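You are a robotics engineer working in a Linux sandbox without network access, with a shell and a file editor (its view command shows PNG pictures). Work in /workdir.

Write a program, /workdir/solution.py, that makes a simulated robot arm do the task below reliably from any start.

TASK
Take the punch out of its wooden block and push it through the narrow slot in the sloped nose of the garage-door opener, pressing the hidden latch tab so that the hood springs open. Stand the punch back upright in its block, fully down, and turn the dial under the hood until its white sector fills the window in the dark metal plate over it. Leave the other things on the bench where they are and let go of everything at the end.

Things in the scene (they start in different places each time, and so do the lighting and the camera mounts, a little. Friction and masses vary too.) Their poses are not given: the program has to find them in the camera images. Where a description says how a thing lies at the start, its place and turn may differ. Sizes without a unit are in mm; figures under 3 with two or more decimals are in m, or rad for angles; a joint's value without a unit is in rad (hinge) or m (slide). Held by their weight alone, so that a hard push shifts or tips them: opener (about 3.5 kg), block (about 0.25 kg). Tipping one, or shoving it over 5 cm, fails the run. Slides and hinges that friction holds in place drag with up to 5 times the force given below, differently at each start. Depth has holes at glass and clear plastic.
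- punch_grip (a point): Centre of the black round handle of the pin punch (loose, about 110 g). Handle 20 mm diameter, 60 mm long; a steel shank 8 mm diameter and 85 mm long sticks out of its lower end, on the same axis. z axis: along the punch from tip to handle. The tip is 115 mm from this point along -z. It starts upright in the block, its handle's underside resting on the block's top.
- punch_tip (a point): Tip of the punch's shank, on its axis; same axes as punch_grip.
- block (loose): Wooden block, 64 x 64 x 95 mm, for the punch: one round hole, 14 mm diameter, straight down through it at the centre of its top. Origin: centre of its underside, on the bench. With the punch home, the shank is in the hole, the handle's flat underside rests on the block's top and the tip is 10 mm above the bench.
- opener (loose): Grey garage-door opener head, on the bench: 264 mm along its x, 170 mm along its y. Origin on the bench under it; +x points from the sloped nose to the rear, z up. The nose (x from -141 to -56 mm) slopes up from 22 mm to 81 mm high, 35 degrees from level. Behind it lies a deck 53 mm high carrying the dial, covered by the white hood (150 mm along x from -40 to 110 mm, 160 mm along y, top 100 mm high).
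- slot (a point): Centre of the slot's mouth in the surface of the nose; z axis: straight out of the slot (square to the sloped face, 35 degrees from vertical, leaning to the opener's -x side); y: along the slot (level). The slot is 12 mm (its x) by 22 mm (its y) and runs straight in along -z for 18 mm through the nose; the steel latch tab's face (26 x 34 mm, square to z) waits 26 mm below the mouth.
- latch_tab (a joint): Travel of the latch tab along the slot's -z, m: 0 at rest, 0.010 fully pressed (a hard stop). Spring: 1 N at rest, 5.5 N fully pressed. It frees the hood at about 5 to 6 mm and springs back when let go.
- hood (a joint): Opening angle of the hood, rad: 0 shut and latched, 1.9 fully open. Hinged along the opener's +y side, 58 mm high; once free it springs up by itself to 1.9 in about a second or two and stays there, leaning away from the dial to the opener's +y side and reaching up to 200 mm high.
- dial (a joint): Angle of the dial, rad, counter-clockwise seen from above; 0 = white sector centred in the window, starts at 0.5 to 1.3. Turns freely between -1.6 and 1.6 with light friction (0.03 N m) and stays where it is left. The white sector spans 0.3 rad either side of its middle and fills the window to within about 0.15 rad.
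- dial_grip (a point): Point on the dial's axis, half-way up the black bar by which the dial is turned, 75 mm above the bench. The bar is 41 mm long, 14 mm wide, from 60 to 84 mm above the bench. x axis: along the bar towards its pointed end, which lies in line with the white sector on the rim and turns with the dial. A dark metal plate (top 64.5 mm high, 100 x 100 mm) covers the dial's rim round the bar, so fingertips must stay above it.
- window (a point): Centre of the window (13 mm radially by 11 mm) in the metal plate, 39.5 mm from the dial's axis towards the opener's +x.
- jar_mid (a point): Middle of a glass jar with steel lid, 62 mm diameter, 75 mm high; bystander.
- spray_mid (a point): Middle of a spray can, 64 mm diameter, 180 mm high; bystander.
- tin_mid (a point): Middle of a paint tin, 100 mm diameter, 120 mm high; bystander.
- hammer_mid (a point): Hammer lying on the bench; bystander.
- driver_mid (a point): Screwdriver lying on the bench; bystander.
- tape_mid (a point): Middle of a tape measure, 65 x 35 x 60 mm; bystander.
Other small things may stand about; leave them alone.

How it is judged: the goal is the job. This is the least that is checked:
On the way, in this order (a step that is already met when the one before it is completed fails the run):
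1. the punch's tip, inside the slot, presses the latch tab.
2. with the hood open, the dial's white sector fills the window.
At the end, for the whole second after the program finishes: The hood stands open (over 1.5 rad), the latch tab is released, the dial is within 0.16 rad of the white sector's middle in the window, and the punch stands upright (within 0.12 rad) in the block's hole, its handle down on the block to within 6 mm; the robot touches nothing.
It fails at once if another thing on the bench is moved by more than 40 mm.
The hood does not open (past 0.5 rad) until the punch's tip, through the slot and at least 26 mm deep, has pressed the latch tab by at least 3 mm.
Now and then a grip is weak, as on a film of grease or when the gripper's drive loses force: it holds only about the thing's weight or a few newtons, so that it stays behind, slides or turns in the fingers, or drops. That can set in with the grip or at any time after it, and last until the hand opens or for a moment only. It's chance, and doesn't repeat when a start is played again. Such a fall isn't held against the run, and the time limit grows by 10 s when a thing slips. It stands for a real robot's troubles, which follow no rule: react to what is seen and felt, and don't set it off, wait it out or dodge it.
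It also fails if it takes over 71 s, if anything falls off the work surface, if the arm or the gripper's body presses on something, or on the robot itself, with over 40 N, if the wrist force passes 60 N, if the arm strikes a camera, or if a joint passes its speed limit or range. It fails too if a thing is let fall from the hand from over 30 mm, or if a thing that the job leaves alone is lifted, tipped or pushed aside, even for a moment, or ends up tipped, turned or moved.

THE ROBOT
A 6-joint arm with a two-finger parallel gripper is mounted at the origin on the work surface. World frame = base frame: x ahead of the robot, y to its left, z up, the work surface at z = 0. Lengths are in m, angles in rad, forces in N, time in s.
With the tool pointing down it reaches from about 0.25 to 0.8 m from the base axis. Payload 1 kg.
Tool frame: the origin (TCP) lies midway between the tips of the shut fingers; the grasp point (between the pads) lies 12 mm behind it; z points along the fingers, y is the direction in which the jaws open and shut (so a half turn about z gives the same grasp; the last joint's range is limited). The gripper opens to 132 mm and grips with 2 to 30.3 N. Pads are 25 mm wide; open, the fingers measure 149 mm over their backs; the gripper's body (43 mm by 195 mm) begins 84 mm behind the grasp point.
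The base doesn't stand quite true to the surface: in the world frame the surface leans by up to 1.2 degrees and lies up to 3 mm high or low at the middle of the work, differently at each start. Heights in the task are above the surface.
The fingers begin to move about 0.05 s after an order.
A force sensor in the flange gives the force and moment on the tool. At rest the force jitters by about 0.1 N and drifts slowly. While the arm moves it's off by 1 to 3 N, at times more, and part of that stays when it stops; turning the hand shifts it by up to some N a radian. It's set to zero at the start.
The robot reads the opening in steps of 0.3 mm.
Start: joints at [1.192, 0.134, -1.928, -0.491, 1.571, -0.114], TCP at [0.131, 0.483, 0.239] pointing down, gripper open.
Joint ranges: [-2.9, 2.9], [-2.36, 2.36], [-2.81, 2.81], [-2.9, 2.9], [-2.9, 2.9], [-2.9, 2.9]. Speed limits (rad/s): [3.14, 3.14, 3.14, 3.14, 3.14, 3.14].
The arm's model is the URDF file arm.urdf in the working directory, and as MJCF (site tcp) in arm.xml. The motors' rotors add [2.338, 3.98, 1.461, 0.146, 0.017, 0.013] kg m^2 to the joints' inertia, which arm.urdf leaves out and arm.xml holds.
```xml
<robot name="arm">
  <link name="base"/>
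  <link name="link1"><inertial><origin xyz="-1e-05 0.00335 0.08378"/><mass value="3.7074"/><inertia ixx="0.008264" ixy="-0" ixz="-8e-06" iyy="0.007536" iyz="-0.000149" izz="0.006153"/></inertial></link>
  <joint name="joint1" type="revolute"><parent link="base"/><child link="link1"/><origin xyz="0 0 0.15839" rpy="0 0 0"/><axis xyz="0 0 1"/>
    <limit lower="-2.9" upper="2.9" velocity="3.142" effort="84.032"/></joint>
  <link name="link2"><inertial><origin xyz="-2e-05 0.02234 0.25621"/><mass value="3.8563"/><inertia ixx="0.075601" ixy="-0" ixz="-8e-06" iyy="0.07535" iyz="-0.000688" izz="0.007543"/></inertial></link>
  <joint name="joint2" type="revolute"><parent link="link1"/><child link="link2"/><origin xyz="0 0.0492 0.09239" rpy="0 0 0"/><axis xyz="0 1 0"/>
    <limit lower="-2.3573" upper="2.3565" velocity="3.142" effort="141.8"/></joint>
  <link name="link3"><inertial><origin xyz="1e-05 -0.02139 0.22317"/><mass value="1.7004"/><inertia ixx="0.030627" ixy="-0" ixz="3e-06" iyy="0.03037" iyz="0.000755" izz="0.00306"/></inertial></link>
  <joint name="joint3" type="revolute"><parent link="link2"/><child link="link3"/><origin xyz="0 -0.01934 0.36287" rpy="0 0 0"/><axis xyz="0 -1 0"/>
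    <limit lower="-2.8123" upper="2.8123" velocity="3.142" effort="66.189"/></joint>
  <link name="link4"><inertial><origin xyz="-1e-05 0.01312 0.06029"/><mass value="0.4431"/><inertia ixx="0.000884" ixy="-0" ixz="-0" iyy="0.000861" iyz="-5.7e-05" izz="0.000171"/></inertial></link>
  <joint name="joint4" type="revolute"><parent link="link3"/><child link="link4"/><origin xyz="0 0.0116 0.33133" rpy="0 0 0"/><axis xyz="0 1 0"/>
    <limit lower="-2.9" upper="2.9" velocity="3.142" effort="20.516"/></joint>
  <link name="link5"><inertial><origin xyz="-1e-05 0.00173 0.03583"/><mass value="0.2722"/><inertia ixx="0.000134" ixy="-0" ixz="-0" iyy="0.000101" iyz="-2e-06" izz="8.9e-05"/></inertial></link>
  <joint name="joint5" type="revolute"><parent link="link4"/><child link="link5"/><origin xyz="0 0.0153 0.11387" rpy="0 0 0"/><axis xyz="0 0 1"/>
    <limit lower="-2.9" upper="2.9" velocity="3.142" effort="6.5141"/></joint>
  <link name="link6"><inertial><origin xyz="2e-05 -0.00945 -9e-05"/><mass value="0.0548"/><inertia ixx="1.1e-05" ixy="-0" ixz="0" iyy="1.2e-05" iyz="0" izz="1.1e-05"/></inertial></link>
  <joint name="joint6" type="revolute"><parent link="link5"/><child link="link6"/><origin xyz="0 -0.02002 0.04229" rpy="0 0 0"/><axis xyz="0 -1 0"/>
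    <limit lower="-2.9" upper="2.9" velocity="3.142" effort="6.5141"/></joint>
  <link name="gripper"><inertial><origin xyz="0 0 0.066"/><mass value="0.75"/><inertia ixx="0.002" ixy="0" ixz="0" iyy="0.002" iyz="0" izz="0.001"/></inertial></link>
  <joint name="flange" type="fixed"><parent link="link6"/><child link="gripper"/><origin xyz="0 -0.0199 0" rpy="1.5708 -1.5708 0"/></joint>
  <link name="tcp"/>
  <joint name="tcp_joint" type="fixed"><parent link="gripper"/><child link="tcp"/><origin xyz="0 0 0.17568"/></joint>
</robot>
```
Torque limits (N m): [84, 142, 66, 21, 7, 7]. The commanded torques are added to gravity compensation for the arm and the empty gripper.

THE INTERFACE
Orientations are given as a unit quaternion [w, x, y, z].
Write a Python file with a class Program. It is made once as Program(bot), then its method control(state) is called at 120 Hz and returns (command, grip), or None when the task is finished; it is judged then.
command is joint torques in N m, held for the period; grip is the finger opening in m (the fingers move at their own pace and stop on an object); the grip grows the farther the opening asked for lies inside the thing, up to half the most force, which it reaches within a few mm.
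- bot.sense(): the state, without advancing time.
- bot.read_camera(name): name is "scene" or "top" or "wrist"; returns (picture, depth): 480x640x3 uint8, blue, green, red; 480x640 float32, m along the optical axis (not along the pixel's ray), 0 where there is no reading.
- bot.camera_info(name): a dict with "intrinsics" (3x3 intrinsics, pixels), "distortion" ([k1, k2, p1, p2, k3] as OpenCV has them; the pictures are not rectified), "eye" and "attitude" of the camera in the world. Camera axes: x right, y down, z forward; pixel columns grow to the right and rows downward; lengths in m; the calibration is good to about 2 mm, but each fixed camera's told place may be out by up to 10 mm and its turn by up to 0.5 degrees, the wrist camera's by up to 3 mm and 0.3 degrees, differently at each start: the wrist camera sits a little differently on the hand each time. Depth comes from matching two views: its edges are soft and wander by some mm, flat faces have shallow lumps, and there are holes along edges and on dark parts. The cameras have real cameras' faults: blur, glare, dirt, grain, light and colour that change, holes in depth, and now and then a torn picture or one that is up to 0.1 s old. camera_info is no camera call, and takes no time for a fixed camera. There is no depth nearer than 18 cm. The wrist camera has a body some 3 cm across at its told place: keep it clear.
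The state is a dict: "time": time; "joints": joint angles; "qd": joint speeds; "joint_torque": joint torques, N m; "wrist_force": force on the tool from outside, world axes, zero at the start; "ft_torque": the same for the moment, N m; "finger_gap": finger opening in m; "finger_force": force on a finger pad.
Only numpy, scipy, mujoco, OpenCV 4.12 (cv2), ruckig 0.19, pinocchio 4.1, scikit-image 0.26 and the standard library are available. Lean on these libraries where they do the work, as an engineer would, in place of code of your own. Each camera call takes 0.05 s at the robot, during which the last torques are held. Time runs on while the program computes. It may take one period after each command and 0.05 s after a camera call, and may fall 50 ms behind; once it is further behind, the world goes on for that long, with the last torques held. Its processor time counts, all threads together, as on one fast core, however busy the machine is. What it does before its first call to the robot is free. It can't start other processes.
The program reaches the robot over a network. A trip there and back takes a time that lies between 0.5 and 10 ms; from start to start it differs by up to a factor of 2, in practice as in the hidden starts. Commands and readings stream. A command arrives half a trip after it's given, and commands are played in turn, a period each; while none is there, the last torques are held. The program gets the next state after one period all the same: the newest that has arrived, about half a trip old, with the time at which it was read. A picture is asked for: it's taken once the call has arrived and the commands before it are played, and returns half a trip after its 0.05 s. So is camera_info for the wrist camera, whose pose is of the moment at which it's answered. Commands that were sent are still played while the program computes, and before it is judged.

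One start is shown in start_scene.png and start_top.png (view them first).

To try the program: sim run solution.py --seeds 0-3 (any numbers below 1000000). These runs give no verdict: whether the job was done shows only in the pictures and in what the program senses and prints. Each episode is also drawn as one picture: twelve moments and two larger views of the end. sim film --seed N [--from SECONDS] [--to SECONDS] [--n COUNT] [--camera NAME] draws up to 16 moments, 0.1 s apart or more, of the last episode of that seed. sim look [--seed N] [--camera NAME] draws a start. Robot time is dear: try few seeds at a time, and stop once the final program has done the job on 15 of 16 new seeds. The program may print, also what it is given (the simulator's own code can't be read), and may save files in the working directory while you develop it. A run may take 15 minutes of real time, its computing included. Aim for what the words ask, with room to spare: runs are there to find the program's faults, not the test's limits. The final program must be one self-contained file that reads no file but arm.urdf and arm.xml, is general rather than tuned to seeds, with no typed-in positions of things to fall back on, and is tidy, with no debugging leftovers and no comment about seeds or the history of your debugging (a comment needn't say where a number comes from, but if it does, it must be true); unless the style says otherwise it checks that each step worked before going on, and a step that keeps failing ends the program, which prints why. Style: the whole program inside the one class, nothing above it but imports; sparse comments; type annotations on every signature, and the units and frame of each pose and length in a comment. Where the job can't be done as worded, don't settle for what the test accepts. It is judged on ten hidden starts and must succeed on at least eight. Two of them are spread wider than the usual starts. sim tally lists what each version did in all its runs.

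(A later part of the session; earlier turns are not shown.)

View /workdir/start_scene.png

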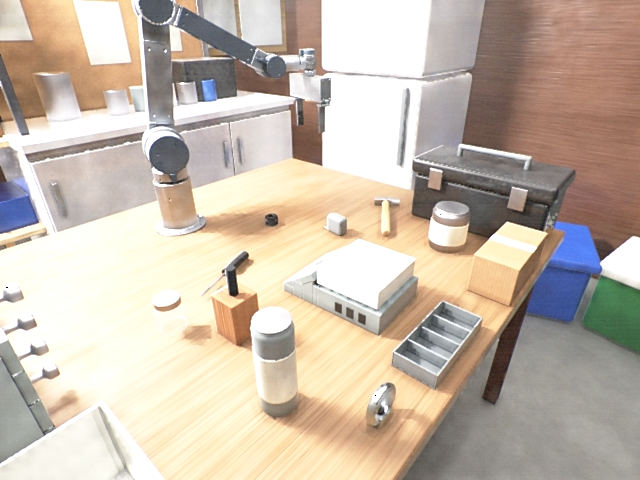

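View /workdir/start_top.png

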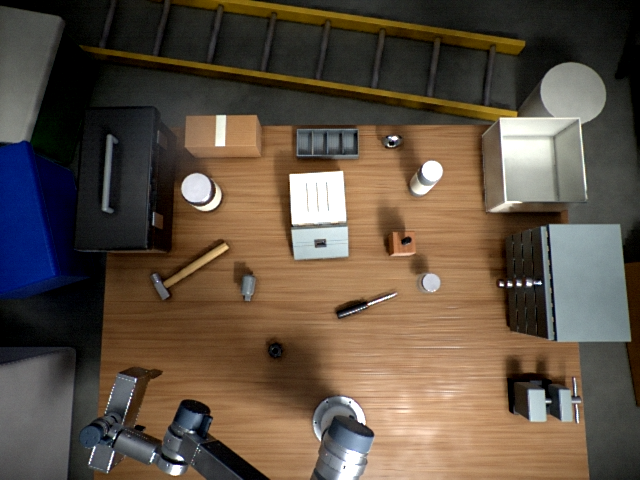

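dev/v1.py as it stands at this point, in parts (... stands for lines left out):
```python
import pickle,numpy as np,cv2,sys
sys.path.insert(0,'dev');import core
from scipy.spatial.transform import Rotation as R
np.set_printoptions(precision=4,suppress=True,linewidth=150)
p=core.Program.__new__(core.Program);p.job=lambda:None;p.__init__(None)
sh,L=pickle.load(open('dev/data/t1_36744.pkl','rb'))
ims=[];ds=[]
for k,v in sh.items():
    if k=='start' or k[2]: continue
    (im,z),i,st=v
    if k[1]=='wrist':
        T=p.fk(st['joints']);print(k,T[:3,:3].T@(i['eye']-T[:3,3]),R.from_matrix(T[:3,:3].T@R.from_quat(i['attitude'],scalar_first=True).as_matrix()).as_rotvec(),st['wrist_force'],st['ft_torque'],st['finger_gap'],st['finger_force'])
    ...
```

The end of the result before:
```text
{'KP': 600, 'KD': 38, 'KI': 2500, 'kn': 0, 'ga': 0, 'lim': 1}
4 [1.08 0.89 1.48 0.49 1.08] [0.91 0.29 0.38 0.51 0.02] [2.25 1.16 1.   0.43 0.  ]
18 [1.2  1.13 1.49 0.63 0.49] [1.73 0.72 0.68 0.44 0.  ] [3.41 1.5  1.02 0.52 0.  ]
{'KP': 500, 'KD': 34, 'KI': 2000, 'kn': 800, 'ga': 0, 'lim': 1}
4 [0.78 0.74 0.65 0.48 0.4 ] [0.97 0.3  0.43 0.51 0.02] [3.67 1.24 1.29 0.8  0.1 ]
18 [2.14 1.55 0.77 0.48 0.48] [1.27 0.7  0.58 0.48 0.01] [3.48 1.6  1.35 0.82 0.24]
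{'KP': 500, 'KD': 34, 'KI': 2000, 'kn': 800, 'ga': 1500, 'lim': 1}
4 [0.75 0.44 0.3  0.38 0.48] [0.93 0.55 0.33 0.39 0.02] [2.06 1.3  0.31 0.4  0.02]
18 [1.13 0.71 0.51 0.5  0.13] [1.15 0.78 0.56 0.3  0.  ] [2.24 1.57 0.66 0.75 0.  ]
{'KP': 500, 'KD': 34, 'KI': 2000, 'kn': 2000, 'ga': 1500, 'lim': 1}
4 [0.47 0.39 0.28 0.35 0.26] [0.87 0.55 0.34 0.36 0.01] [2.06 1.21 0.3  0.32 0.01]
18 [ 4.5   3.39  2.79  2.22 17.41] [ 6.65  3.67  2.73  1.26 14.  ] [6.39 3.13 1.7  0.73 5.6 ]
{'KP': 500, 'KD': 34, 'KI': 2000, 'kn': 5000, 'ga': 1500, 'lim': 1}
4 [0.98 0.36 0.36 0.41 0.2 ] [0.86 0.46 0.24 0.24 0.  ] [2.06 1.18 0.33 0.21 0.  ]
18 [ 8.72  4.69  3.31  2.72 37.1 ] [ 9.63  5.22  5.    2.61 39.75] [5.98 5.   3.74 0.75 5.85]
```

```bash
cd /workdir; cat > solution.py <<'E'
from collections.abc import Callable, Generator, Iterable
from typing import Any, NamedTuple

import cv2
import mujoco
import numpy as np
from scipy import ndimage, optimize
from scipy.spatial.transform import Rotation


class Program:
    """Unlatches the opener's hood with the punch, stows the punch and sets the dial.

    Lengths are in m, angles in rad, forces in N. A pose is a 4x4 matrix. Poses and points
    are in the world frame unless a comment names another; heights are above the bench.
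    A punch pose has its origin at the tip and z towards the handle.
    Each step is a generator that yields once per control period.
    """

    class Failure(Exception):
        pass

    class View(NamedTuple):
        picture: np.ndarray
        depth: np.ndarray  # m along the optical axis, 0 where unknown
        points: np.ndarray  # m, world, one per pixel
        camera: np.ndarray  # pose, world
        intrinsics: np.ndarray
        distortion: np.ndarray

    DT = 1 / 120  # s
    JOINT_RANGE = np.array([2.84, 2.3, 2.76, 2.84, 2.84, 2.84])  # rad, inside the limits
    TORQUE_MAX = np.array([84, 141, 66, 20, 6.5, 6.5])  # N m
    DRY_FRICTION = np.array([3.9, 7.3, 3.2, 0.8, 0.33, 0.3])  # N m
    WET_FRICTION = np.array([3.0, 4.0, 1.9, 0.32, 0.3, 0.24])  # N m s
    KP, KD, KI, K_FRICTION = 500.0, 34.0, 2000.0, 1500.0  # per unit of inertia

    OPEN, AJAR = 0.132, 0.05  # m, finger openings
    DOWN = np.diag([1.0, -1.0, -1.0])
    SHANK, HANDLE = 0.085, 0.06  # m, lengths
    BLOCK_TOP, PLATE_TOP, BAR_TOP = 0.095, 0.0645, 0.084  # m, heights
    NOSE_SLOPE = np.radians(35)
    SLOT = np.array([-0.0985, 0.0, 0.0515])  # m, opener frame: the middle of the nose
    GRIP_TILT = np.radians(25)  # punch against the fingers; keeps the elbow unfolded at the slot
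    HOVER = 0.028  # m, of the tip over a mouth

    CELL = 0.004  # m, height map
    MAP_CORNER = np.array([0.0, -0.64])  # m, world x and y
    MAP_SHAPE = (240, 320)

    def __init__(self, bot: Any) -> None:
        self.bot = bot
        self.model = mujoco.MjModel.from_xml_path("arm.xml")
        self.model.opt.gravity[:] = 0
        self.data = mujoco.MjData(self.model)
        self.state: dict[str, Any] = {}
        self.q_ref, self.qd_ref, self.qdd_ref = np.zeros((3, 6))
        self.integral = np.zeros(6)
        self.friction = self.DRY_FRICTION.copy()
        self.grip = self.OPEN
        self.rays: dict[str, np.ndarray] = {}
        self.bench = np.eye(4)  # pose, world; z is the surface's normal
        self.opener = np.eye(4)  # pose, world
        self.slot = np.eye(4)  # pose, world
        self.hole = np.eye(4)  # pose, world: the middle of the block's top
        self.heights = np.zeros(self.MAP_SHAPE, np.float32)  # m
        self.obstacles = self.heights  # m, the heights grown by a margin
        self.first_views: list[Program.View] = []
        self.held: np.ndarray | None = None  # punch pose, tool frame
        self.hood_open = False
        self.script = self.job()

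    def control(self, state: dict[str, Any]) -> tuple[np.ndarray, float] | None:
        self.state = state
        try:
            next(self.script)
        except StopIteration:
            return None
        except self.Failure as why:
            print(f"Giving up at {state['time']:.1f} s: {why}")
            return None
        return self.torque(), self.grip

    def report(self, text: str) -> None:
        print(f"{self.state['time']:5.1f} s: {text}")

    # ---- The job

    def job(self) -> Generator[None, None, None]:
        self.q_ref = self.state["joints"].copy()
        self.start_pose = self.fk(self.q_ref)
        yield from self.retry(self.survey, "the opener and the block weren't found")
        yield from self.retry(self.locate_slot, "the slot wasn't found")
        yield from self.use_punch()
        yield from self.retry(self.set_dial, "the dial couldn't be set", 4)
        self.report("done")

    def retry(self, step: Callable[[], Generator[None, None, bool]], complaint: str,
              tries: int = 3) -> Generator[None, None, None]:
        for _ in range(tries):
            if (yield from step()):
                return
            self.report(complaint)
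        raise self.Failure(f"{complaint} in {tries} tries")

    def survey(self) -> Generator[None, None, bool]:
        """Rough poses and the obstacles, from the fixed cameras."""
        self.first_views = [(yield from self.look("top")), (yield from self.look("scene"))]
        maps = []
        for view in self.first_views:
            points = view.points[view.depth > 0]
            points = points[self.on_map(points) & (points[:, 2] < 0.45)]
            points = points[(points[:, 2] < 0.15) | (points[:, 0] > self.start_pose[0, 3] + 0.15)]
            self.bench = self.fit_plane(points, np.eye(4), (0.03, 0.012, 0.006))
            heights = np.full(self.MAP_SHAPE, -1, np.float32)
            np.maximum.at(heights, self.cells(points), self.height(points))
            maps.append(heights)
        merged = np.maximum(*maps)
        self.heights = cv2.medianBlur(np.maximum(merged, 0), 3)
        self.grow_obstacles()

        grid = np.stack(np.meshgrid(*[np.arange(-50, 51) * self.CELL] * 2, indexing="ij"), -1)
        fits = []
        for yaw in np.arange(-1.0, 1.01, 0.1):
            x, y = np.moveaxis(grid @ self.turn("z", yaw)[:2, :2], -1, 0)
            y = np.abs(y)
            hood = (np.abs(x - 0.035) < 0.071) & (y < 0.076)
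            low_nose = (np.abs(x + 0.12) < 0.015) & (y < 0.08)
            high_nose = (np.abs(x + 0.078) < 0.017) & (y < 0.08)
            around = (np.abs(x + 0.022) < 0.143) & (y < 0.115) & ((x < -0.148) | (y > 0.095))
            fits.append((*self.match(maps[0], [(hood, 0.088, 0.112), (low_nose, 0.018, 0.052),
                                               (high_nose, 0.048, 0.085), (around, -0.02, 0.015)]), yaw))
        opener_score, place, yaw = max(fits, key=lambda fit: fit[0])
        self.opener = self.upright(place, 0, yaw)
        self.slot = self.opener @ self.pose(self.turn("y", -self.NOSE_SLOPE), self.SLOT)

        r = np.linalg.norm(grid, axis=-1)
        block_score, place = self.match(merged, [((r > 0.016) & (r < 0.031), 0.083, 0.107),
                                                 (r < 0.008, 0.11, 0.17),
                                                 ((r > 0.058) & (r < 0.075), -0.02, 0.08)])
        self.hole = self.upright(place, self.BLOCK_TOP)
        return opener_score > 0.7 and block_score > 0.65

    def locate_slot(self) -> Generator[None, None, bool]:
        """Looks from where the hand will later aim, so that the camera's errors cancel."""
        yield from self.travel(self.over(self.slot, self.HOVER) @ np.linalg.inv(self.grasp()))
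        return self.see_slot((yield from self.look()))

    def use_punch(self) -> Generator[None, None, None]:
        """Presses the latch and stows the punch, going by where the punch turns out to be."""
        failures: dict[str, int] = {}
        while True:
            if self.held is None:
                at_home = yield from self.inspect_block()
                if at_home and self.hood_open:
                    return
                step = self.take_punch if at_home else self.retrieve_punch
            else:
                step = self.press_latch if self.held_well() and not self.hood_open else self.stow_punch
            name = step.__name__
            worked = yield from step(failures.get(name, 0))
            self.report(f"{name} {'worked' if worked else 'failed'}")
            failures[name] = failures.get(name, 0) + (not worked)
            if failures[name] >= 4:
                raise self.Failure(f"{name} keeps failing")

    def inspect_block(self) -> Generator[None, None, bool]:
        """Locates the block and tells whether the punch stands in it, fully down."""
        self.grip = self.AJAR
        for _ in range(3):
            yield from self.travel(self.best_approach(self.hole, self.grasp(), (0.01, -self.SHANK)))
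            view = yield from self.look()
            if self.see_block(view):
                return self.see_handle(view)
        raise self.Failure("the block can't be made out")

    def take_punch(self, attempt: int) -> Generator[None, None, bool]:
        above = self.best_approach(self.handle_foot, self.grasp(), (0.0, -self.SHANK))
        yield from self.travel(above)
        if (yield from self.slide(self.shifted(above, -self.SHANK * self.hole[:3, 2]), 0.12, 10)):
            yield from self.slide(above, 0.12)
            return False
        yield from self.close_fingers()
        self.held = self.grasp()
        yield from self.slide(self.shifted(above, self.HOVER * self.hole[:3, 2]), 0.13)
        return (yield from self.check_grip()) is not None

    def press_latch(self, attempt: int) -> Generator[None, None, bool]:
        yield from self.travel(self.best_approach(self.slot, self.held, (self.HOVER, -0.036), (0.0,)))
        if (yield from self.check_grip()) is None or not self.held_well():
            return False
        aside = (0, 0, 0.002, -0.002)[attempt]
        mouth = self.slot @ self.pose(np.eye(3), [aside, 0, 0]) @ np.linalg.inv(self.held)
        out = self.slot[:3, 2]
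        yield from self.slide(self.shifted(mouth, 0.008 * out), 0.05)
        if not (yield from self.slide(self.shifted(mouth, -0.022 * out), 0.04, 5)):
            yield from self.slide(self.shifted(mouth, -0.038 * out), 0.015, 8)
            yield from self.wait(0.25)
        self.report(f"tip went {-1000 * self.local(self.slot, self.tip())[2]:.0f} mm into the slot")
        yield from self.slide(self.shifted(mouth, self.HOVER * out), 0.08)
        for _ in range(3):
            view = yield from self.look()
            self.hood_open = self.see_hood_open(view)
            if self.hood_open:
                self.add_open_hood()
                break
        yield from self.check_grip(view)
        return self.hood_open

    def stow_punch(self, attempt: int) -> Generator[None, None, bool]:
        depths = (self.HOVER, -self.SHANK)
        yield from self.travel(self.best_approach(self.hole, self.held, depths))
        view = yield from self.check_grip()
        if view is None or not (self.see_block(view) and self.see_hole(view)):
            return False
        up = self.hole[:3, 2]
        mouth = self.best_approach(self.hole, self.held, (0.0, -self.SHANK), self.azimuth_now(self.hole))
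        yield from self.slide(self.shifted(mouth, 0.008 * up), 0.05)
        if (yield from self.slide(self.shifted(mouth, -0.012 * up), 0.03, 3.5)):
            yield from self.slide(self.shifted(mouth, self.HOVER * up), 0.08)
            return False
        if not (yield from self.slide(self.shifted(mouth, (0.007 - self.SHANK) * up), 0.08, 7)):
            yield from self.slide(self.shifted(mouth, (-0.004 - self.SHANK) * up), 0.015, 3)
        self.report(f"tip went {-1000 * self.local(self.hole, self.tip())[2]:.0f} mm into the block")
        self.grip, self.held = self.AJAR, None
        yield from self.wait(0.4)
        yield from self.slide(self.shifted(mouth, 0.01 * up), 0.15)
        return True

    def retrieve_punch(self, attempt: int) -> Generator[None, None, bool]:
        yield from self.travel(self.start_pose)
        yield from self.look("top")
        yield from self.look("scene")
        raise self.Failure("lost")

    def set_dial(self) -> Generator[None, None, bool]:
        self.grip = self.OPEN
        yield from self.travel(self.opener @ self.pose(self.DOWN, [0.035, 0, 0.135]))
        yield from self.look()
        yield from self.travel(self.opener @ self.pose(self.turn("z", 0.9) @ self.DOWN, [0.035, 0, 0.135]))
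        yield from self.look()
        return True

    # ---- Holding the punch

    def grasp(self, tilt: float = GRIP_TILT, inset: float = 0.016, reach: float = 0.115) -> np.ndarray:
        """Punch pose, tool frame: its axis crosses the fingers' `inset` m behind the TCP, `reach` m from the tip."""
        rotation = self.turn("y", tilt) @ self.DOWN
        return self.pose(rotation, np.array([0, 0, -inset]) - reach * rotation[:, 2])

    def held_well(self) -> bool:
        usual = self.grasp()
        return bool(np.linalg.norm(self.held[:3, 3] - usual[:3, 3]) < 0.025
                    and self.held[:3, 2] @ usual[:3, 2] > np.cos(0.2))

    def tip(self) -> np.ndarray:
        return (self.fk(self.state["joints"]) @ self.held)[:3, 3]

    def close_fingers(self) -> Generator[None, None, None]:
        self.grip = 0.0
        for _ in range(round(1.2 / self.DT)):
            if self.state["finger_force"] > 10:
                break
            yield
        yield from self.wait(0.1)

    def check_grip(self, view: View | None = None) -> Generator[None, None, View | None]:
        """Measures how the punch sits in the fingers; returns the view, or None if it's gone."""
        if view is None:
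            view = yield from self.look()
        if self.state["finger_gap"] < 0.005:
            self.report("the punch has slipped out of the fingers")
            self.held = None
            return None
        seen = self.see_shank(view)
        if seen is not None:
            self.held = seen
        return view

    # ---- Seeing

    def look(self, name: str = "wrist") -> Generator[None, None, View]:
        """The median of three frames taken at rest, which gets rid of torn and stale ones."""
        yield from self.wait(0.15 if name == "wrist" else self.DT)
        frames = [self.bot.read_camera(name) for _ in range(3)]
        info = self.bot.camera_info(name)
        picture, depth = (np.maximum(np.minimum(a, b), np.minimum(np.maximum(a, b), c))
                          for a, b, c in zip(*frames))
        if name not in self.rays:
            pixels = np.stack(np.meshgrid(np.arange(640.0), np.arange(480.0)), -1).reshape(-1, 1, 2)
            flat = cv2.undistortPoints(pixels, info["intrinsics"], info["distortion"])
            self.rays[name] = np.dstack([flat.reshape(480, 640, 2), np.ones((480, 640))])
        camera = self.pose(Rotation.from_quat(info["attitude"], scalar_first=True).as_matrix(), info["eye"])
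        points = self.world(camera, self.rays[name] * depth[..., None])
        yield from self.wait(self.DT)
        return self.View(picture, depth, points, camera, info["intrinsics"], info["distortion"])

    def project(self, view: View, points: np.ndarray) -> np.ndarray:
        seen = self.local(view.camera, points)
        flat = cv2.projectPoints(seen.reshape(-1, 3), np.zeros(3), np.zeros(3), view.intrinsics, view.distortion)[0]
        return flat.reshape(*points.shape[:-1], 2).astype(np.float32)

    def rectify(self, view: View, plane: np.ndarray, half: float) -> tuple[np.ndarray, np.ndarray, np.ndarray]:
        """Resamples the plane's xy square of +-half m: grid (m, plane frame), colour, relief (m, nan if unknown)."""
        steps = np.arange(-half, half + 1e-6, 0.0005)
        grid = np.stack(np.meshgrid(steps, steps, [0.0], indexing="ij"), -1)[:, :, 0]
        pixels = self.project(view, self.world(plane, grid))
        colour = cv2.remap(view.picture.astype(np.float32), pixels, None, cv2.INTER_LINEAR)
        relief = np.where(view.depth > 0, self.local(plane, view.points)[..., 2], np.nan).astype(np.float32)
        return grid, colour, cv2.remap(relief, pixels, None, cv2.INTER_NEAREST, borderValue=np.nan)

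    def fit_plane(self, points: np.ndarray, plane: np.ndarray, bands: Iterable[float]) -> np.ndarray:
        """Moves a pose's xy plane onto the points that lie within ever narrower bands (m) of it."""
        points = points[::1 + len(points) // 20000]
        for band in bands:
            near = self.local(plane, points)
            near = near[np.abs(near[:, 2]) < band]
            if len(near) < 100:
                break
            a, b, c = np.linalg.lstsq(np.c_[near[:, :2], np.ones(len(near))], near[:, 2], rcond=None)[0]
            plane = plane @ self.pose(Rotation.from_rotvec([b, -a, 0]).as_matrix(), [0, 0, c])
        return plane

    def match(self, heights: np.ndarray, parts: list[tuple[np.ndarray, float, float]]) -> tuple[float, np.ndarray]:
        """Score (0 to 1) and place (m, world xy) where masks best cover their ranges of height."""
        score = np.zeros(self.MAP_SHAPE, np.float32)
        for mask, low, high in parts:
            fits = np.where(heights < -0.5, 0.3, (heights > low) & (heights < high)).astype(np.float32)
            score += cv2.filter2D(fits, -1, (mask / mask.sum()).astype(np.float32), borderType=cv2.BORDER_CONSTANT)
        best = np.unravel_index(score.argmax(), score.shape)
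        return float(score[best]) / len(parts), self.MAP_CORNER + np.array(best) * self.CELL

    def see_slot(self, view: View) -> bool:
        points = view.points[(view.depth > 0) & (view.depth < 0.6)]
        self.bench = self.fit_plane(points, self.bench, (0.015, 0.005, 0.002))
        x, y, _ = self.local(self.slot, points).T
        on_nose = points[(np.abs(x) < 0.036) & (np.abs(y) < 0.068)]
        nose = self.fit_plane(on_nose, self.slot, (0.02, 0.006, 0.003, 0.002))
        facing = nose[:3, 2] @ self.bench[:3, :3]
        if abs(np.arccos(facing[2]) - self.NOSE_SLOPE) > 0.06:
            return False
        attitude = self.bench[:3, :3] @ self.turn("z", np.arctan2(-facing[1], -facing[0]))
        nose[:3, :3] = attitude @ self.turn("y", -self.NOSE_SLOPE)

        grid, colour, relief = self.rectify(view, nose, 0.045)
        x, y = np.abs(grid[..., 0]), np.abs(grid[..., 1])
        sunk = self.correlate((relief < -0.003).astype(np.float32), (x < 0.006) & (y < 0.011))
        sunk[(x > 0.025) | (y > 0.025)] = 0
        if sunk.max() < 0.3:
            return False
        rough = grid[sunk > 0.9 * sunk.max()].mean(0)
        # The edges of the mouth and of its metal rim, whichever way the light makes them run.
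        grey = np.log(colour.mean(-1) + 10)
        across, along = (np.sqrt(np.abs(ndimage.gaussian_filter(grey, 1.0, order))) for order in ((1, 0), (0, 1)))
        score = np.zeros_like(grey)
        for half_x, half_y in ((0.006, 0.011), (0.012, 0.017)):
            score += self.correlate(across, (np.abs(x - half_x) < 0.0003) & (y < half_y))
            score += self.correlate(along, (np.abs(y - half_y) < 0.0003) & (x < half_x))
        score[np.linalg.norm(grid - rough, axis=-1) > 0.005] = 0
        self.slot = self.pose(nose[:3, :3], self.world(nose, self.peak(grid, score)))
        self.opener = self.pose(attitude, self.slot[:3, 3] - attitude @ self.SLOT)
        return True

    @staticmethod
    def correlate(image: np.ndarray, mask: np.ndarray) -> np.ndarray:
        return cv2.filter2D(image, -1, (mask / mask.sum()).astype(np.float32))

    @staticmethod
    def peak(grid: np.ndarray, score: np.ndarray) -> np.ndarray:
        i, j = np.unravel_index(score.argmax(), score.shape)
        window = np.s_[max(i - 1, 0):i + 2, max(j - 1, 0):j + 2]
        weights = score[window] - score[window].min() + 1e-9
        return np.average(grid[window].reshape(-1, 3), 0, weights.ravel())

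    def see_block(self, view: View) -> bool:
        points = view.points[view.depth > 0]
        near = self.local(self.hole, points)
        near = near[(np.hypot(near[:, 0], near[:, 1]) < 0.075) & (np.abs(near[:, 2]) < 0.014)]
        if len(near) < 500:
            return False
        level = np.median(near[:, 2])
        top = near[np.abs(near[:, 2] - level) < 0.003]
        raster = np.zeros((101, 101), np.uint8)
        raster[tuple(np.round(top[:, :2] / 0.0015 + 50).astype(int).T)] = 1
        raster = cv2.morphologyEx(raster, cv2.MORPH_CLOSE, np.ones((2, 2), np.uint8), anchor=(0, 0)) if False else raster
        raster = ndimage.binary_opening(ndimage.binary_closing(raster))
        if raster.sum() < 300:
            return False
        centre, sides, _ = cv2.minAreaRect(np.argwhere(raster).astype(np.float32))
        self.dbg = (np.array(sides) * 1.5, level)
        self.hole = self.pose(self.bench[:3, :3], self.world(self.hole, np.r_[(np.array(centre) - 50) * 0.0015, level]))
        return bool(np.abs(np.array(sides) * 0.0015 - 0.064).max() < 0.012)

    def see_handle(self, view: View) -> bool:
        """Whether the handle stands on the block; notes the pose of its underside."""
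        near = self.local(self.hole, view.points[view.depth > 0])
        near = near[(np.hypot(near[:, 0], near[:, 1]) < 0.018) & (near[:, 2] > 0.008) & (near[:, 2] < 0.1)]
        self.handle_foot = self.hole
        if len(near) < 60:
            return False
        top = np.percentile(near[:, 2], 95)
        side = near[near[:, 2] < top - 0.005, :2]
        fit = optimize.least_squares(lambda c: np.linalg.norm(side - c, axis=1) - 0.01, np.zeros(2),
                                     bounds=(-0.005, 0.005), loss="cauchy", f_scale=0.001)
        self.handle_foot = self.hole @ self.pose(np.eye(3), [*fit.x, 0])
        self.dbg = (len(near), top, fit.x)
        return bool(abs(top - self.HANDLE) < 0.006)

    def see_hole(self, view: View) -> bool:
        grid, colour, relief = self.rectify(view, self.hole, 0.025)
        r = np.linalg.norm(grid, axis=-1)
        bright = colour[..., 2]
        bright = np.where(relief > 0.006, np.median(bright), bright) / np.median(bright)
        score = self.correlate(bright, (r > 0.0075) & (r < 0.0105)) - self.correlate(bright, r < 0.007)
        score[r > 0.01] = 0
        self.dbg = (score.max(), self.peak(grid, score))
        if score.max() < 0.15:
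            return False
        self.hole = self.hole @ self.pose(np.eye(3), self.peak(grid, score))
        return True

    def see_shank(self, view: View) -> np.ndarray | None:
        """Punch pose, tool frame, from the line of depth points that runs out from between the pads."""
        tool = self.fk(self.state["joints"])
        pads = np.array([0, 0, -0.018])  # m, tool frame
        points = self.local(tool, view.points[(view.depth > 0) & (view.depth < 0.34)]) - pads
        points = points[(np.abs(points[:, 1]) < 0.008) & (np.linalg.norm(points, axis=1) < 0.16)]
        votes, tilt, offset = 0, 0.0, 0.0
        for angle in np.arange(-0.5, 1.5, 0.02):
            counts, edges = np.histogram(points @ self.turn("y", angle)[:, 0], 50, (-0.025, 0.025))
            counts = np.convolve(counts, np.ones(3), "same")
            if counts.max() > votes:
                votes, tilt, offset = counts.max(), angle, edges[counts.argmax()] - 0.003
        if votes < 150:
            return None
        local = points @ self.turn("y", tilt)
        shank = local[np.abs(local[:, 0] - offset - 0.002) < 0.004]
        along = np.sort(shank[:, 2])
        runs = np.split(along, np.flatnonzero(along[8:] - along[:-8] > 0.004) + 5)
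        run = max(runs, key=len)
        if run[-1] - run[0] < 0.03:
            return None
        end = run[-6]
        shank = shank[(shank[:, 2] > max(run[0], end - self.SHANK + 0.012)) & (shank[:, 2] < end - 0.004)]
        side = np.median(shank[:, 1])
        crest = shank[np.abs(shank[:, 1] - side) < 0.0025]
        x = crest[:, 0] - np.sqrt(0.004**2 - (crest[:, 1] - side)**2)
        slope, offset = optimize.least_squares(lambda c: c[0] * (crest[:, 2] - end) + c[1] - x, [0, offset],
                                               loss="cauchy", f_scale=0.001).x
        tip = self.turn("y", tilt) @ [offset, side, end] + pads
        self.dbg = (votes, run[0], end, tilt + slope)
        return self.pose(self.turn("y", tilt + slope) @ self.DOWN, tip)

    def see_hood_open(self, view: View) -> bool:
        x, y, z = self.local(self.opener, view.points[view.depth > 0]).T
        under_hood = z[(x > -0.035) & (x < 0.1) & (np.abs(y) < 0.06)]
        self.dbg = (len(under_hood), np.mean(under_hood < 0.075))
        return bool(len(under_hood) > 300 and np.mean(under_hood < 0.075) > 0.7)

    # ---- Obstacles

    def on_map(self, points: np.ndarray) -> np.ndarray:
        cells = (points[:, :2] - self.MAP_CORNER) / self.CELL
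        return np.all((cells > 0) & (cells < np.array(self.MAP_SHAPE) - 1), 1)

    def cells(self, points: np.ndarray) -> tuple[np.ndarray, ...]:
        cells = np.round((points[:, :2] - self.MAP_CORNER) / self.CELL).astype(int)
        return tuple(np.clip(cells, 0, np.array(self.MAP_SHAPE) - 1).T)

    def height(self, points: np.ndarray) -> np.ndarray:
        return (points - self.bench[:3, 3]) @ self.bench[:3, 2]

    def grow_obstacles(self) -> None:
        self.obstacles = cv2.dilate(self.heights, cv2.getStructuringElement(cv2.MORPH_ELLIPSE, (11, 11)))

    def add_open_hood(self) -> None:
        hood = np.mgrid[-0.04:0.11:0.002, 0.085:0.17:0.002, 0:1].reshape(3, -1).T  # m, opener frame
        self.heights[self.cells(self.world(self.opener, hood))] = 0.205
        self.grow_obstacles()

    def clearance(self, q: np.ndarray, whole_hand: bool) -> float:
        """Least height (m) of the wrist and the hand's body over the obstacles; optionally fingers and punch too."""
        tool = self.fk(q)
        body = np.mgrid[-0.022:0.023:0.044, -0.1:0.101:0.02, -0.17:-0.09:0.074].reshape(3, -1).T  # m, tool frame
        camera = np.mgrid[0.068:0.1:0.03, -0.041:-0.01:0.03, -0.17:-0.13:0.03].reshape(3, -1).T
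        hand = [body, camera]
        if whole_hand:
            width = self.state["finger_gap"] / 2 + 0.009
            hand.append(np.array([[0, -width, 0], [0, 0, 0], [0, width, 0]]))
            if self.held is not None:
                hand.append(self.world(self.held, np.outer([0, 0.03, 0.06], [0, 0, 1])))
        joints = self.data.xpos[3:7]
        links = np.linspace(joints[:-1], joints[1:], 7).reshape(-1, 1, 3)
        links = (links + 0.045 * np.r_[np.eye(3), -np.eye(3)]).reshape(-1, 3)
        points = np.r_[self.world(tool, np.concatenate(hand)), links]
        return float(np.min(self.height(points) - self.obstacles[self.cells(points)]))

    def azimuth_now(self, frame: np.ndarray) -> tuple[float]:
        x, y, _ = (self.fk(self.q_ref) @ self.held)[:3, 0] @ frame[:3, :3]
        return (float(np.arctan2(y, x)),)

    def best_approach(self, frame: np.ndarray, grasp: np.ndarray, lifts: tuple[float, ...],
                      azimuths: Iterable[float] = np.arange(24) * np.pi / 12) -> np.ndarray:
        """Tool pose with the punch's tip lifts[0] m up the frame's z, turned about it to suit all the lifts."""
        options = []
        for azimuth in azimuths:
            tools = [self.over(frame, lift, azimuth) @ np.linalg.inv(grasp) for lift in lifts]
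            options.append((self.cost(tools), tools[0]))
        cost, tool = min(options, key=lambda option: option[0])
        if not np.isfinite(cost):
            raise self.Failure("the place for the punch is out of reach")
        return tool

    def cost(self, tools: list[np.ndarray]) -> float:
        """Weighs a straight approach: far to turn, near obstacles and near the arm's limits are bad."""
        solutions = [self.ik(tool) for tool in tools]
        if any(q is None for q in solutions):
            return np.inf
        room = min(self.clearance(q, False) for q in solutions)
        stretch = max(max(q[2] + 0.8, -2.55 - q[2], abs(q[4] - np.pi / 2) - 1.1, 0) for q in solutions)
        return float(np.abs(solutions[0] - self.q_ref).max() + 200 * max(0.035 - room, 0) + 5 * stretch)

    # ---- Moving

    def wait(self, seconds: float) -> Generator[None, None, None]:
        self.qd_ref, self.qdd_ref = np.zeros((2, 6))
        for _ in range(round(seconds / self.DT)):
            yield

    def follow(self, path: Callable[[float], np.ndarray], seconds: float,
               blocked: Callable[[], bool]) -> Generator[None, None, bool]:
        """Runs a joint path from 0 to 1 with least jerk; True if it was cut short."""
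        steps = int(seconds / self.DT) + 1
        stopped = False
        for u in np.linspace(0, 1, steps + 1)[1:]:
            q = path(u**3 * (10 - 15 * u + 6 * u * u))
            qd = (q - self.q_ref) / self.DT
            self.q_ref, self.qd_ref, self.qdd_ref = q, qd, (qd - self.qd_ref) / self.DT
            yield
            stopped = blocked()
            if stopped:
                break
        self.qd_ref, self.qdd_ref = np.zeros((2, 6))
        return stopped

    def travel(self, goal: np.ndarray) -> Generator[None, None, None]:
        """Moves the tool to a pose along an arch that clears the obstacles."""
        q0, q1 = self.q_ref, self.ik(goal)
        if q1 is None:
            raise self.Failure("a pose is out of reach")
        start = self.fk(q0)
        enough = min(0.025, self.clearance(q0, True) - 0.003, self.clearance(q1, True) - 0.003)
        u = np.linspace(0, 1, 21)
        corners, best, most_room = [q0, q0, q1, q1], None, -np.inf
        for lift in np.arange(0, 0.31, 0.04):
            level = max(start[2, 3], goal[2, 3]) + lift
            for i, end in ((1, start), (2, goal)):
                raised = self.ik(self.shifted(end, [0, 0, min(level - end[2, 3], 3 * lift)]), corners[i])
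                corners[i] = corners[i] if raised is None else raised
            room = min(self.clearance(q, True) for q in self.bezier(corners, u))
            if room > most_room:
                best, most_room = list(corners), room
            if room >= enough:
                break
        length = np.abs(np.diff(self.bezier(best, u), axis=0)).max(1).sum()
        seconds = max(0.3, 1.1 * np.sqrt(length), 1.25 * length / 1.1)
        yield from self.wait(self.DT)
        rest = self.state["wrist_force"]
        if (yield from self.follow(lambda s: self.bezier(best, s), seconds,
                                   lambda: np.linalg.norm(self.state["wrist_force"] - rest) > 25)):
            raise self.Failure("the hand ran into something")

    @staticmethod
    def bezier(corners: list[np.ndarray], u: np.ndarray | float) -> np.ndarray:
        return np.array([(1 - u)**3, 3 * u * (1 - u)**2, 3 * u * u * (1 - u), u**3]).T @ np.array(corners)

    def slide(self, goal: np.ndarray, speed: float, limit: float = 25.0) -> Generator[None, None, bool]:
        """Moves the tool straight to a pose at a mean speed (m/s); True if `limit` N stopped it."""
        start = self.fk(self.q_ref)
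        shift = goal[:3, 3] - start[:3, 3]
        spin = Rotation.from_matrix(goal[:3, :3] @ start[:3, :3].T).as_rotvec()
        distance = np.linalg.norm(shift)
        forces = [self.state["wrist_force"]]

        def path(u: float) -> np.ndarray:
            target = self.pose(cv2.Rodrigues(u * spin)[0] @ start[:3, :3], start[:3, 3] + u * shift)
            q = self.q_ref
            for _ in range(2):
                q = q + self.ik_step(target, q)
            return q

        def blocked() -> bool:
            forces.append(self.state["wrist_force"])
            change = np.mean(forces[-3:], 0) - forces[0]
            return bool(-change @ shift > limit * distance or np.linalg.norm(change) > 25)

        if self.ik(goal, self.q_ref) is None:
            raise self.Failure("a pose is out of reach")
        return (yield from self.follow(path, max(0.25, distance / speed, np.linalg.norm(spin) / 0.8), blocked))

    def torque(self) -> np.ndarray:
        """Computed torque, with dry friction learnt from the lag while moving."""
        self.data.qpos[:], self.data.qvel[:] = self.state["joints"], self.qd_ref
        mujoco.mj_forward(self.model, self.data)
        mass = np.zeros((6, 6))
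        mujoco.mj_fullM(self.model, self.data, mass)
        error = self.q_ref - self.state["joints"]
        lag = np.diag(mass) * error
        heading = np.tanh(self.qd_ref / 0.004)
        self.friction += self.K_FRICTION * self.DT * lag * heading * (np.abs(self.qd_ref) > 0.03)
        self.friction = np.clip(self.friction, 0.4 * self.DRY_FRICTION, 1.8 * self.DRY_FRICTION)
        self.integral = np.clip(self.integral + self.KI * self.DT * lag, -self.DRY_FRICTION, self.DRY_FRICTION)
        dry = self.friction * np.clip(heading + self.KP * lag / self.DRY_FRICTION, -1, 1)
        acceleration = self.qdd_ref + self.KP * error + self.KD * (self.qd_ref - self.state["qd"])
        torque = mass @ acceleration + self.data.qfrc_bias + self.integral + dry + self.WET_FRICTION * self.qd_ref
        return np.clip(torque, -self.TORQUE_MAX, self.TORQUE_MAX)

    # ---- Kinematics

    def fk(self, q: np.ndarray) -> np.ndarray:
        self.data.qpos[:] = q
        mujoco.mj_kinematics(self.model, self.data)
        return self.pose(self.data.site_xmat[0].reshape(3, 3), self.data.site_xpos[0])

    def ik_step(self, goal: np.ndarray, q: np.ndarray) -> np.ndarray:
        now = self.fk(q)
        error = np.concatenate([goal[:3, 3] - now[:3, 3], cv2.Rodrigues(goal[:3, :3] @ now[:3, :3].T)[0].ravel()])
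        jacobian = np.zeros((6, 6))
        mujoco.mj_comPos(self.model, self.data)
        mujoco.mj_jacSite(self.model, self.data, jacobian[:3], jacobian[3:], 0)
        return np.linalg.solve(jacobian.T @ jacobian + 1e-6 * np.eye(6), jacobian.T @ error)

    def ik(self, goal: np.ndarray, q: np.ndarray | None = None) -> np.ndarray | None:
        """Joint angles for a tool pose with the elbow up and the wrist unflipped, or None."""
        if q is None:
            bearing = np.arctan2(goal[1, 3], goal[0, 3])
            roll = bearing - np.arctan2(goal[1, 1], goal[0, 1]) - np.pi / 2
            q = np.array([bearing, 0.4, -1.8, -0.6, np.pi / 2, (roll + np.pi) % (2 * np.pi) - np.pi])
        for _ in range(20):
            step = self.ik_step(goal, q)
            size = np.abs(step).max()
            q = q + step * 0.5 / max(size, 0.5)
            if size < 1e-4:
                usable = np.all(np.abs(q) < self.JOINT_RANGE) and q[2] < -0.3 and 0.25 < q[4]
                return q if usable else None
        return None

    @staticmethod
    def pose(rotation: np.ndarray, position: Iterable[float]) -> np.ndarray:
        matrix = np.eye(4)
        matrix[:3, :3], matrix[:3, 3] = rotation, position
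        return matrix

    @staticmethod
    def turn(axis: str, angle: float) -> np.ndarray:
        return cv2.Rodrigues(angle * np.eye(3)["xyz".index(axis)])[0]

    @staticmethod
    def local(frame: np.ndarray, points: np.ndarray) -> np.ndarray:
        return (points - frame[:3, 3]) @ frame[:3, :3]

    @staticmethod
    def world(frame: np.ndarray, points: np.ndarray) -> np.ndarray:
        return points @ frame[:3, :3].T + frame[:3, 3]

    def shifted(self, pose: np.ndarray, shift: Iterable[float]) -> np.ndarray:
        return self.pose(pose[:3, :3], pose[:3, 3] + shift)

    def over(self, frame: np.ndarray, lift: float, azimuth: float = 0.0) -> np.ndarray:
        return frame @ self.pose(self.turn("z", azimuth), [0, 0, lift])

    def upright(self, place: np.ndarray, height: float, yaw: float = 0.0) -> np.ndarray:
        """Pose square to the bench over a place (m, world xy)."""
        point = np.r_[place, 0.0]
        point[2] = height - self.height(point)
        return self.pose(self.bench[:3, :3] @ self.turn("z", yaw), point)
E
sed -i '/anchor=(0, 0)) if False/d' solution.py
cat > dev/wrap.py <<'E'


import pickle
np.set_printoptions(precision=4,suppress=True,linewidth=150)
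Base=Program
class Program(Base):
    log=[];views=[];tag=None
    def control(s,st):
        if s.tag is None:
            s.tag=int(s.bot.camera_info('top')['eye'][0]*1e5);print('TAG',s.tag)
        try: r=Base.control(s,st)
        except Exception:
            import traceback;traceback.print_exc();r=None
        if r is not None: s.log.append(np.r_[st['time'],st['joints'],st['qd'],s.q_ref,s.qd_ref,r[0],st['wrist_force'],st['ft_torque'],st['finger_gap'],st['finger_force'],s.grip,s.friction])
        if r is None or (st['time']>70 and not hasattr(s,'saved')):
            s.saved=1;pickle.dump((s.views,np.array(s.log)),open(f'dev/data/r_{s.tag}.pkl','wb'))
        return r
    def look(s,name='wrist'):
        import sys
        who=sys._getframe(1).f_code.co_name
        v=yield from Base.look(s,name)
        s.views.append(dict(name=name,who=who,v=(v.picture,v.depth,v.camera,v.intrinsics,v.distortion),state=s.state,
           attrs={k:getattr(s,k,None) for k in('bench','opener','slot','hole','held','hood_open','dial','q_ref')}))
        return v
def _w(n):
    f=getattr(Base,n)
    def g(s,*a):
        s.dbg=None;r=f(s,*a)
        print('   ',n,r[:3,3]*1e3 if getattr(r,'shape',0)==(4,4) else r,s.dbg)
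        return r
    setattr(Program,n,g)
for n in dir(Base):
    if n.startswith('see_'):_w(n)
E
cat > dev/off.py <<'E'
import pickle,numpy as np,cv2,sys
sys.path.insert(0,'/workdir');import solution
np.set_printoptions(precision=4,suppress=True,linewidth=150)
P=solution.Program
def mk(pic,depth,cam,K,D):
    px=np.stack(np.meshgrid(np.arange(640.0), np.arange(480.0)), -1).reshape(-1, 1, 2)
    rays=np.dstack([cv2.undistortPoints(px,K,D).reshape(480,640,2),np.ones((480,640))])
    return P.View(pic,depth,P.world(cam,rays*depth[...,None]),cam,K,D)
def load(tag): return pickle.load(open(f'/workdir/dev/data/r_{tag}.pkl','rb'))
def restore(d):
    p=P(None);p.__dict__.update({k:v for k,v in d['attrs'].items() if v is not None});p.state=d['state'];return p,mk(*d['v'])
def dc(z,a=.17,b=.42):
    c=cv2.applyColorMap(np.clip((np.nan_to_num(z)-a)/(b-a)*255,0,255).astype('u1'),cv2.COLORMAP_TURBO);c[(z==0)|np.isnan(z)]=0;return c
def grid(x,n,f='/workdir/m.png'):
    x=[np.uint8(np.clip(i,0,255)) for i in x];x=x+[x[0]*0]*(-len(x)%n);cv2.imwrite(f,np.vstack([np.hstack(x[i:i+n]) for i in range(0,len(x),n)]))
E
cat > dev/o1.py <<'E'
from off import *
from scipy.spatial.transform import Rotation as R
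sh,L=pickle.load(open('dev/data/t1_36744.pkl','rb'))
def V(a,i): return mk(*a,P.pose(R.from_quat(i['attitude'],scalar_first=True).as_matrix(),i['eye']),i['intrinsics'],i['distortion'])
p=P(None)
def look(n):
    yield
    return V(*sh['start'][n])
p.look=look;p.q_ref=L[0,1:7];p.start_pose=p.fk(p.q_ref)
list(p.survey());print(p.opener,p.hole)
def W(t):
    a,i,st=sh[t,'wrist',0];p.state=st;return V(a,i)
v=W('slot');print(p.see_slot(v),p.slot,p.height(p.slot[:3,3]))
g,c,r=p.rectify(v,p.slot,.06);ims=[c.copy(),dc(r,-.01,.01)]
for a,b in((12,22),(24,34)): 
  for sx in(-1,1):
    for sy in(-1,1): ims[0][120+sx*a,120+sy*b]=(0,0,255)
v=W('block');print(p.see_block(v),p.dbg,p.see_handle(v),p.dbg,p.hole[:3,3])
v=W('up');print(p.see_block(v),p.dbg,p.hole[:3,3],p.see_hole(v),p.dbg)
g,c,r=p.rectify(v,p.hole,.06);ims+=[c,dc(r,-.01,.01)]
print(p.see_shank(v),p.dbg);v=W('aim');print(p.see_shank(v),p.dbg,p.grasp(),p.see_hood_open(v),p.dbg)
import time;t=time.time();T=p.best_approach(p.hole,p.grasp(),(0.01,-.085));print(p.ik(T),time.time()-t)
grid([cv2.resize(np.float32(i),None,fx=3,fy=3,interpolation=0) for i in ims],2)
E
python dev/o1.py
```

View /workdir/m.png

```text
[[ 0.9801  0.1986 -0.0019  0.556 ]
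 [-0.1986  0.9799 -0.0209 -0.068 ]
 [-0.0023  0.0209  0.9998  0.001 ]
 [ 0.      0.      0.      1.    ]] [[ 1.     -0.     -0.0019  0.62  ]
 [ 0.      0.9998 -0.0209 -0.312 ]
 [ 0.0019  0.0209  0.9998  0.091 ]
 [ 0.      0.      0.      1.    ]]
True [[ 0.7924  0.2449 -0.5587  0.4506]
 [-0.2088  0.9694  0.1288 -0.0451]
 [ 0.5732  0.0146  0.8193  0.0454]
 [ 0.      0.      0.      1.    ]] 0.051363740170806714
True (array([67.0164, 66.3556]), np.float64(-0.0033051411648658)) True (2656, np.float64(0.060724884605606974), array([-0.0004, -0.0006])) [ 0.6181 -0.3159  0.0876]
True (array([67.3895, 66.0035]), np.float64(-0.00021593081090469048)) [ 0.6179 -0.3163  0.0874] True (np.float32(0.5243672), array([-0.0005,  0.0007,  0.    ]))
[[ 0.9031  0.     -0.4294  0.048 ]
 [ 0.     -1.      0.     -0.0016]
 [-0.4294  0.     -0.9031  0.0957]
 [ 0.      0.      0.      1.    ]] (np.float64(987.0), np.float64(0.04225348810948229), np.float64(0.12332352773967929), np.float64(0.44379531421032337))
[[ 0.9012  0.     -0.4334  0.0473]
 [ 0.     -1.      0.     -0.0015]
 [-0.4334  0.     -0.9012  0.0937]
 [ 0.      0.      0.      1.    ]] (np.float64(1063.0), np.float64(0.041850632144335924), np.float64(0.12108204823104712), np.float64(0.44825143485465013)) [[ 0.9063  0.     -0.4226  0.0486]
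 [ 0.     -1.      0.      0.    ]
 [-0.4226  0.     -0.9063  0.0882]
 [ 0.      0.      0.      1.    ]] False (11784, np.float64(0.0))
[-0.4395  0.7143 -1.24   -0.3414  1.1503 -1.4787] 0.01142263412475586
```

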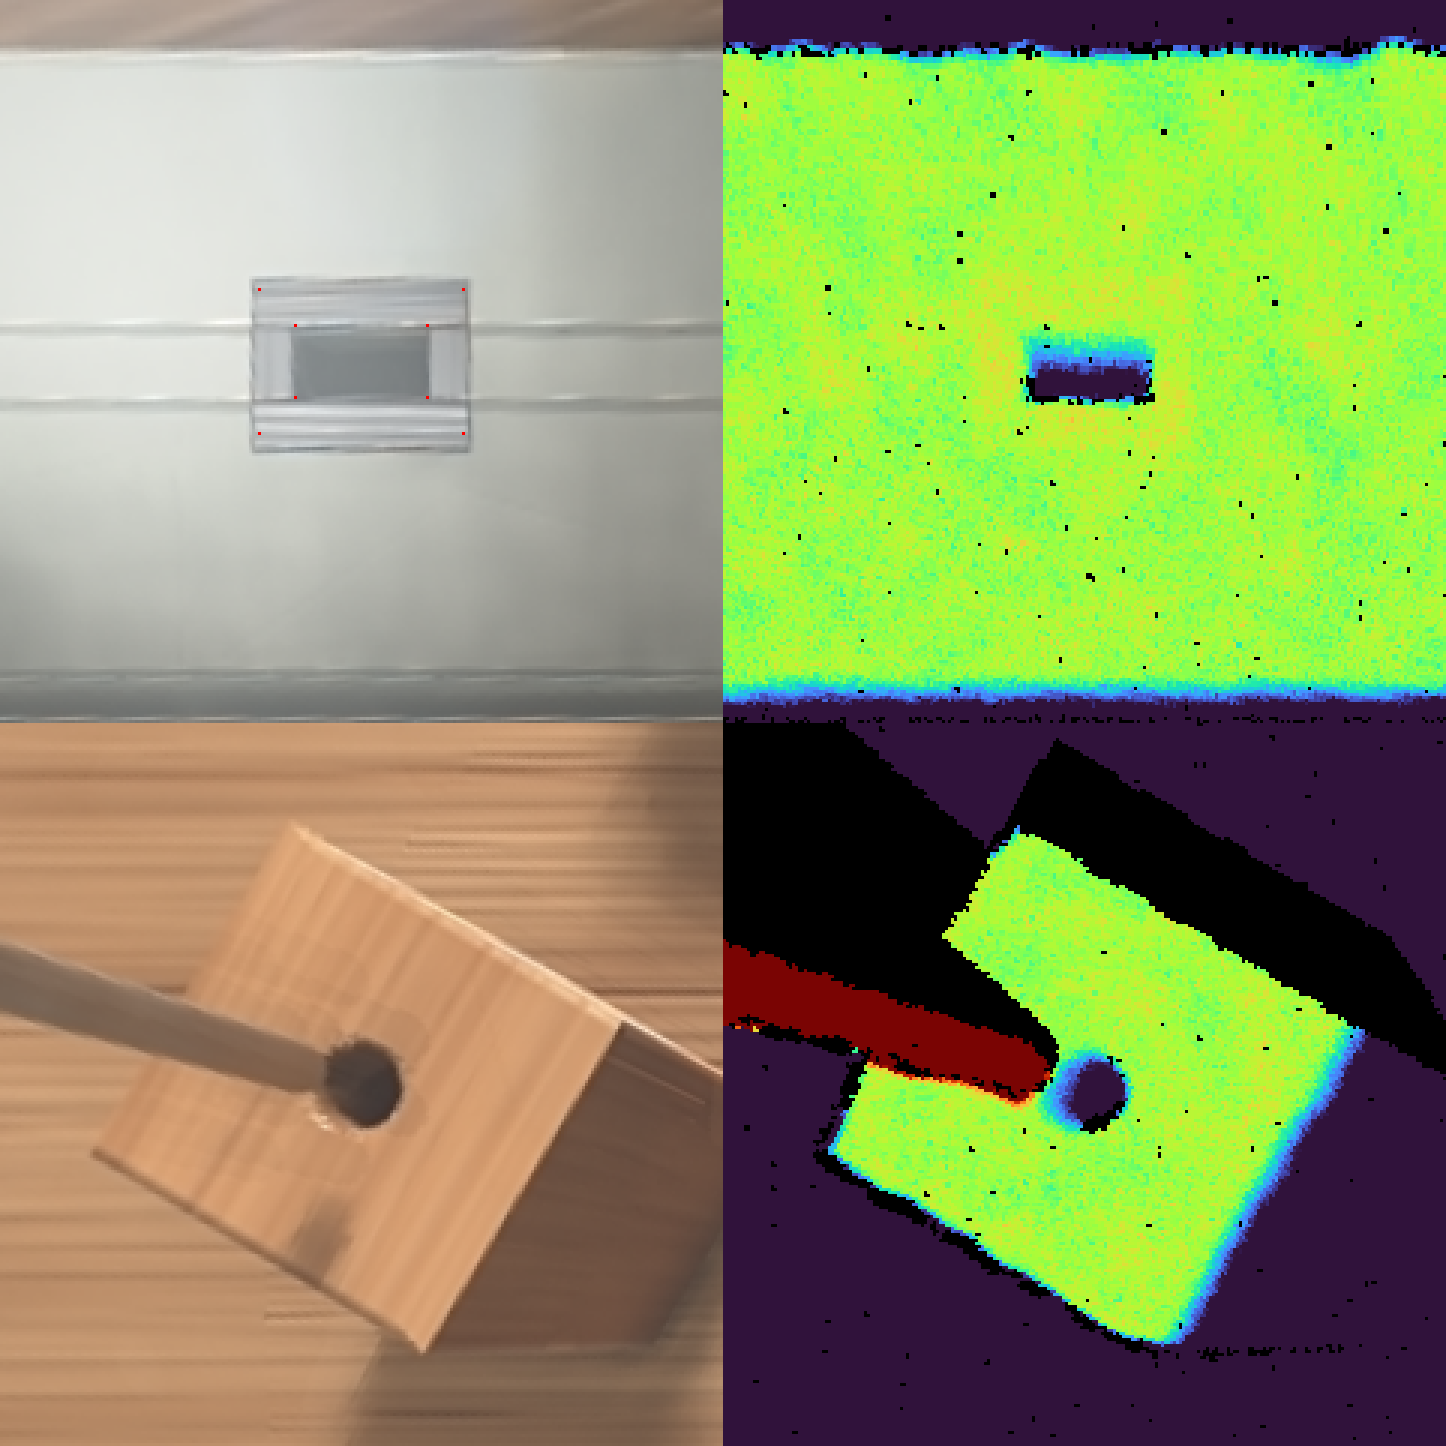

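```bash
cd /workdir; sed -i 's/(0.012, 0.017))/(0.014, 0.018))/; s/end = run\[-6\]/end = run[-15]/' solution.py
cat > r.sh <<'E'
#!/bin/bash
cd /workdir; cat solution.py dev/wrap.py $2 > dev/run.py; sim run dev/run.py --seeds $1
E
chmod +x r.sh; mv r.sh dev/; dev/r.sh 1-2
```

```text
seed 1: ran (20.7 s, 0.53 s of it while the program computed)
  peaks (forces smoothed over 0.04 s; joint_speed as a share of its limit): {'wrist_N': 11.72, 'joint_speed': 0.8}
  printed:
    TAG 39066
        see_slot True None
        see_block True (array([66.0624, 65.2403]), np.float64(0.003059524764525888))
        see_handle True (2067, np.float64(0.06013981385809655), array([-0.0003,  0.0004]))
        see_shank [47.7523 -4.1787 85.3455] (np.float64(1009.0), np.float64(0.03784153582224317), np.float64(0.11383509782898117), np.float64(0.4291383650554232))
      6.3 s: take_punch worked
        see_shank [48.4385 -4.0814 86.4825] (np.float64(1013.0), np.float64(0.03786787846902341), np.float64(0.11515315386789717), np.float64(0.432862346627371))
     10.0 s: tip went 35 mm into the slot
        see_hood_open True (9974, np.float64(1.0))
        see_shank [48.3328 -4.0596 86.6498] (np.float64(1046.0), np.float64(0.037512319588440576), np.float64(0.1152627527336866), np.float64(0.4305346256338164))
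     11.1 s: press_latch worked
        see_shank [48.0568 -4.134  85.3062] (np.float64(1085.0), np.float64(0.03734373934549623), np.float64(0.11392344702721069), np.float64(0.4353143830652075))
        see_block True (array([64.5, 64.5]), np.float64(-6.958902617429103e-05))
        see_hole True (np.float32(0.58287656), array([-0.001 ,  0.0014,  0.    ]))
     14.8 s: tip went 82 mm into the block
     15.9 s: stow_punch worked
        see_block True (array([67.5, 64.5]), np.float64(5.615734100555192e-05))
        see_handle True (2366, np.float64(0.05992712628591247), array([0.0001, 0.0005]))
     19.4 s: done
seed 2: ran (22.94 s, 0.44 s of it while the program computed)
  peaks (forces smoothed over 0.04 s; joint_speed as a share of its limit): {'wrist_N': 15.32, 'joint_speed': 0.79}
  printed:
    TAG 36744
        see_slot True None
        see_block True (array([65.8555, 65.5982]), np.float64(-0.0033507218165239787))
        see_handle True (2440, np.float64(0.06060153685226641), array([0.0007, 0.0006]))
        see_shank [48.3201 -1.5853 85.9227] (np.float64(1070.0), np.float64(0.03804741189681308), np.float64(0.11459367896876048), np.float64(0.43140976449096613))
      7.1 s: take_punch worked
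        see_shank [47.4722 -1.5174 84.7071] (np.float64(1073.0), np.float64(0.03839900234824), np.float64(0.11313799086260466), np.float64(0.42828711529753793))
     11.2 s: tip went 32 mm into the slot
        see_hood_open True (10317, np.float64(1.0))
        see_shank [48.4765 -1.4944 86.7014] (np.float64(1047.0), np.float64(0.03825038497961925), np.float64(0.11536850873718416), np.float64(0.4302881598541513))
     12.3 s: press_latch worked
        see_shank [48.8822 -1.5252 87.4884] (np.float64(1066.0), np.float64(0.03889864884580023), np.float64(0.1162524878717957), np.float64(0.4298029812042547))
        see_block True (array([67.0788, 65.8619]), np.float64(-0.00033977689750284035))
        see_hole True (np.float32(0.51506484), array([-0.0007,  0.    ,  0.    ]))
     16.7 s: tip went 84 mm into the block
     17.7 s: stow_punch worked
        see_block True (array([66.2422, 65.7859]), np.float64(0.00020597374809839416))
        see_handle True (2509, np.float64(0.060626111245743436), array([-0.0006,  0.0011]))
     21.6 s: done
seed 1 drawn, picture: /workdir/pics/film_5_1.png
seed 2 drawn, picture: /workdir/pics/film_5_2.png
2 run
```

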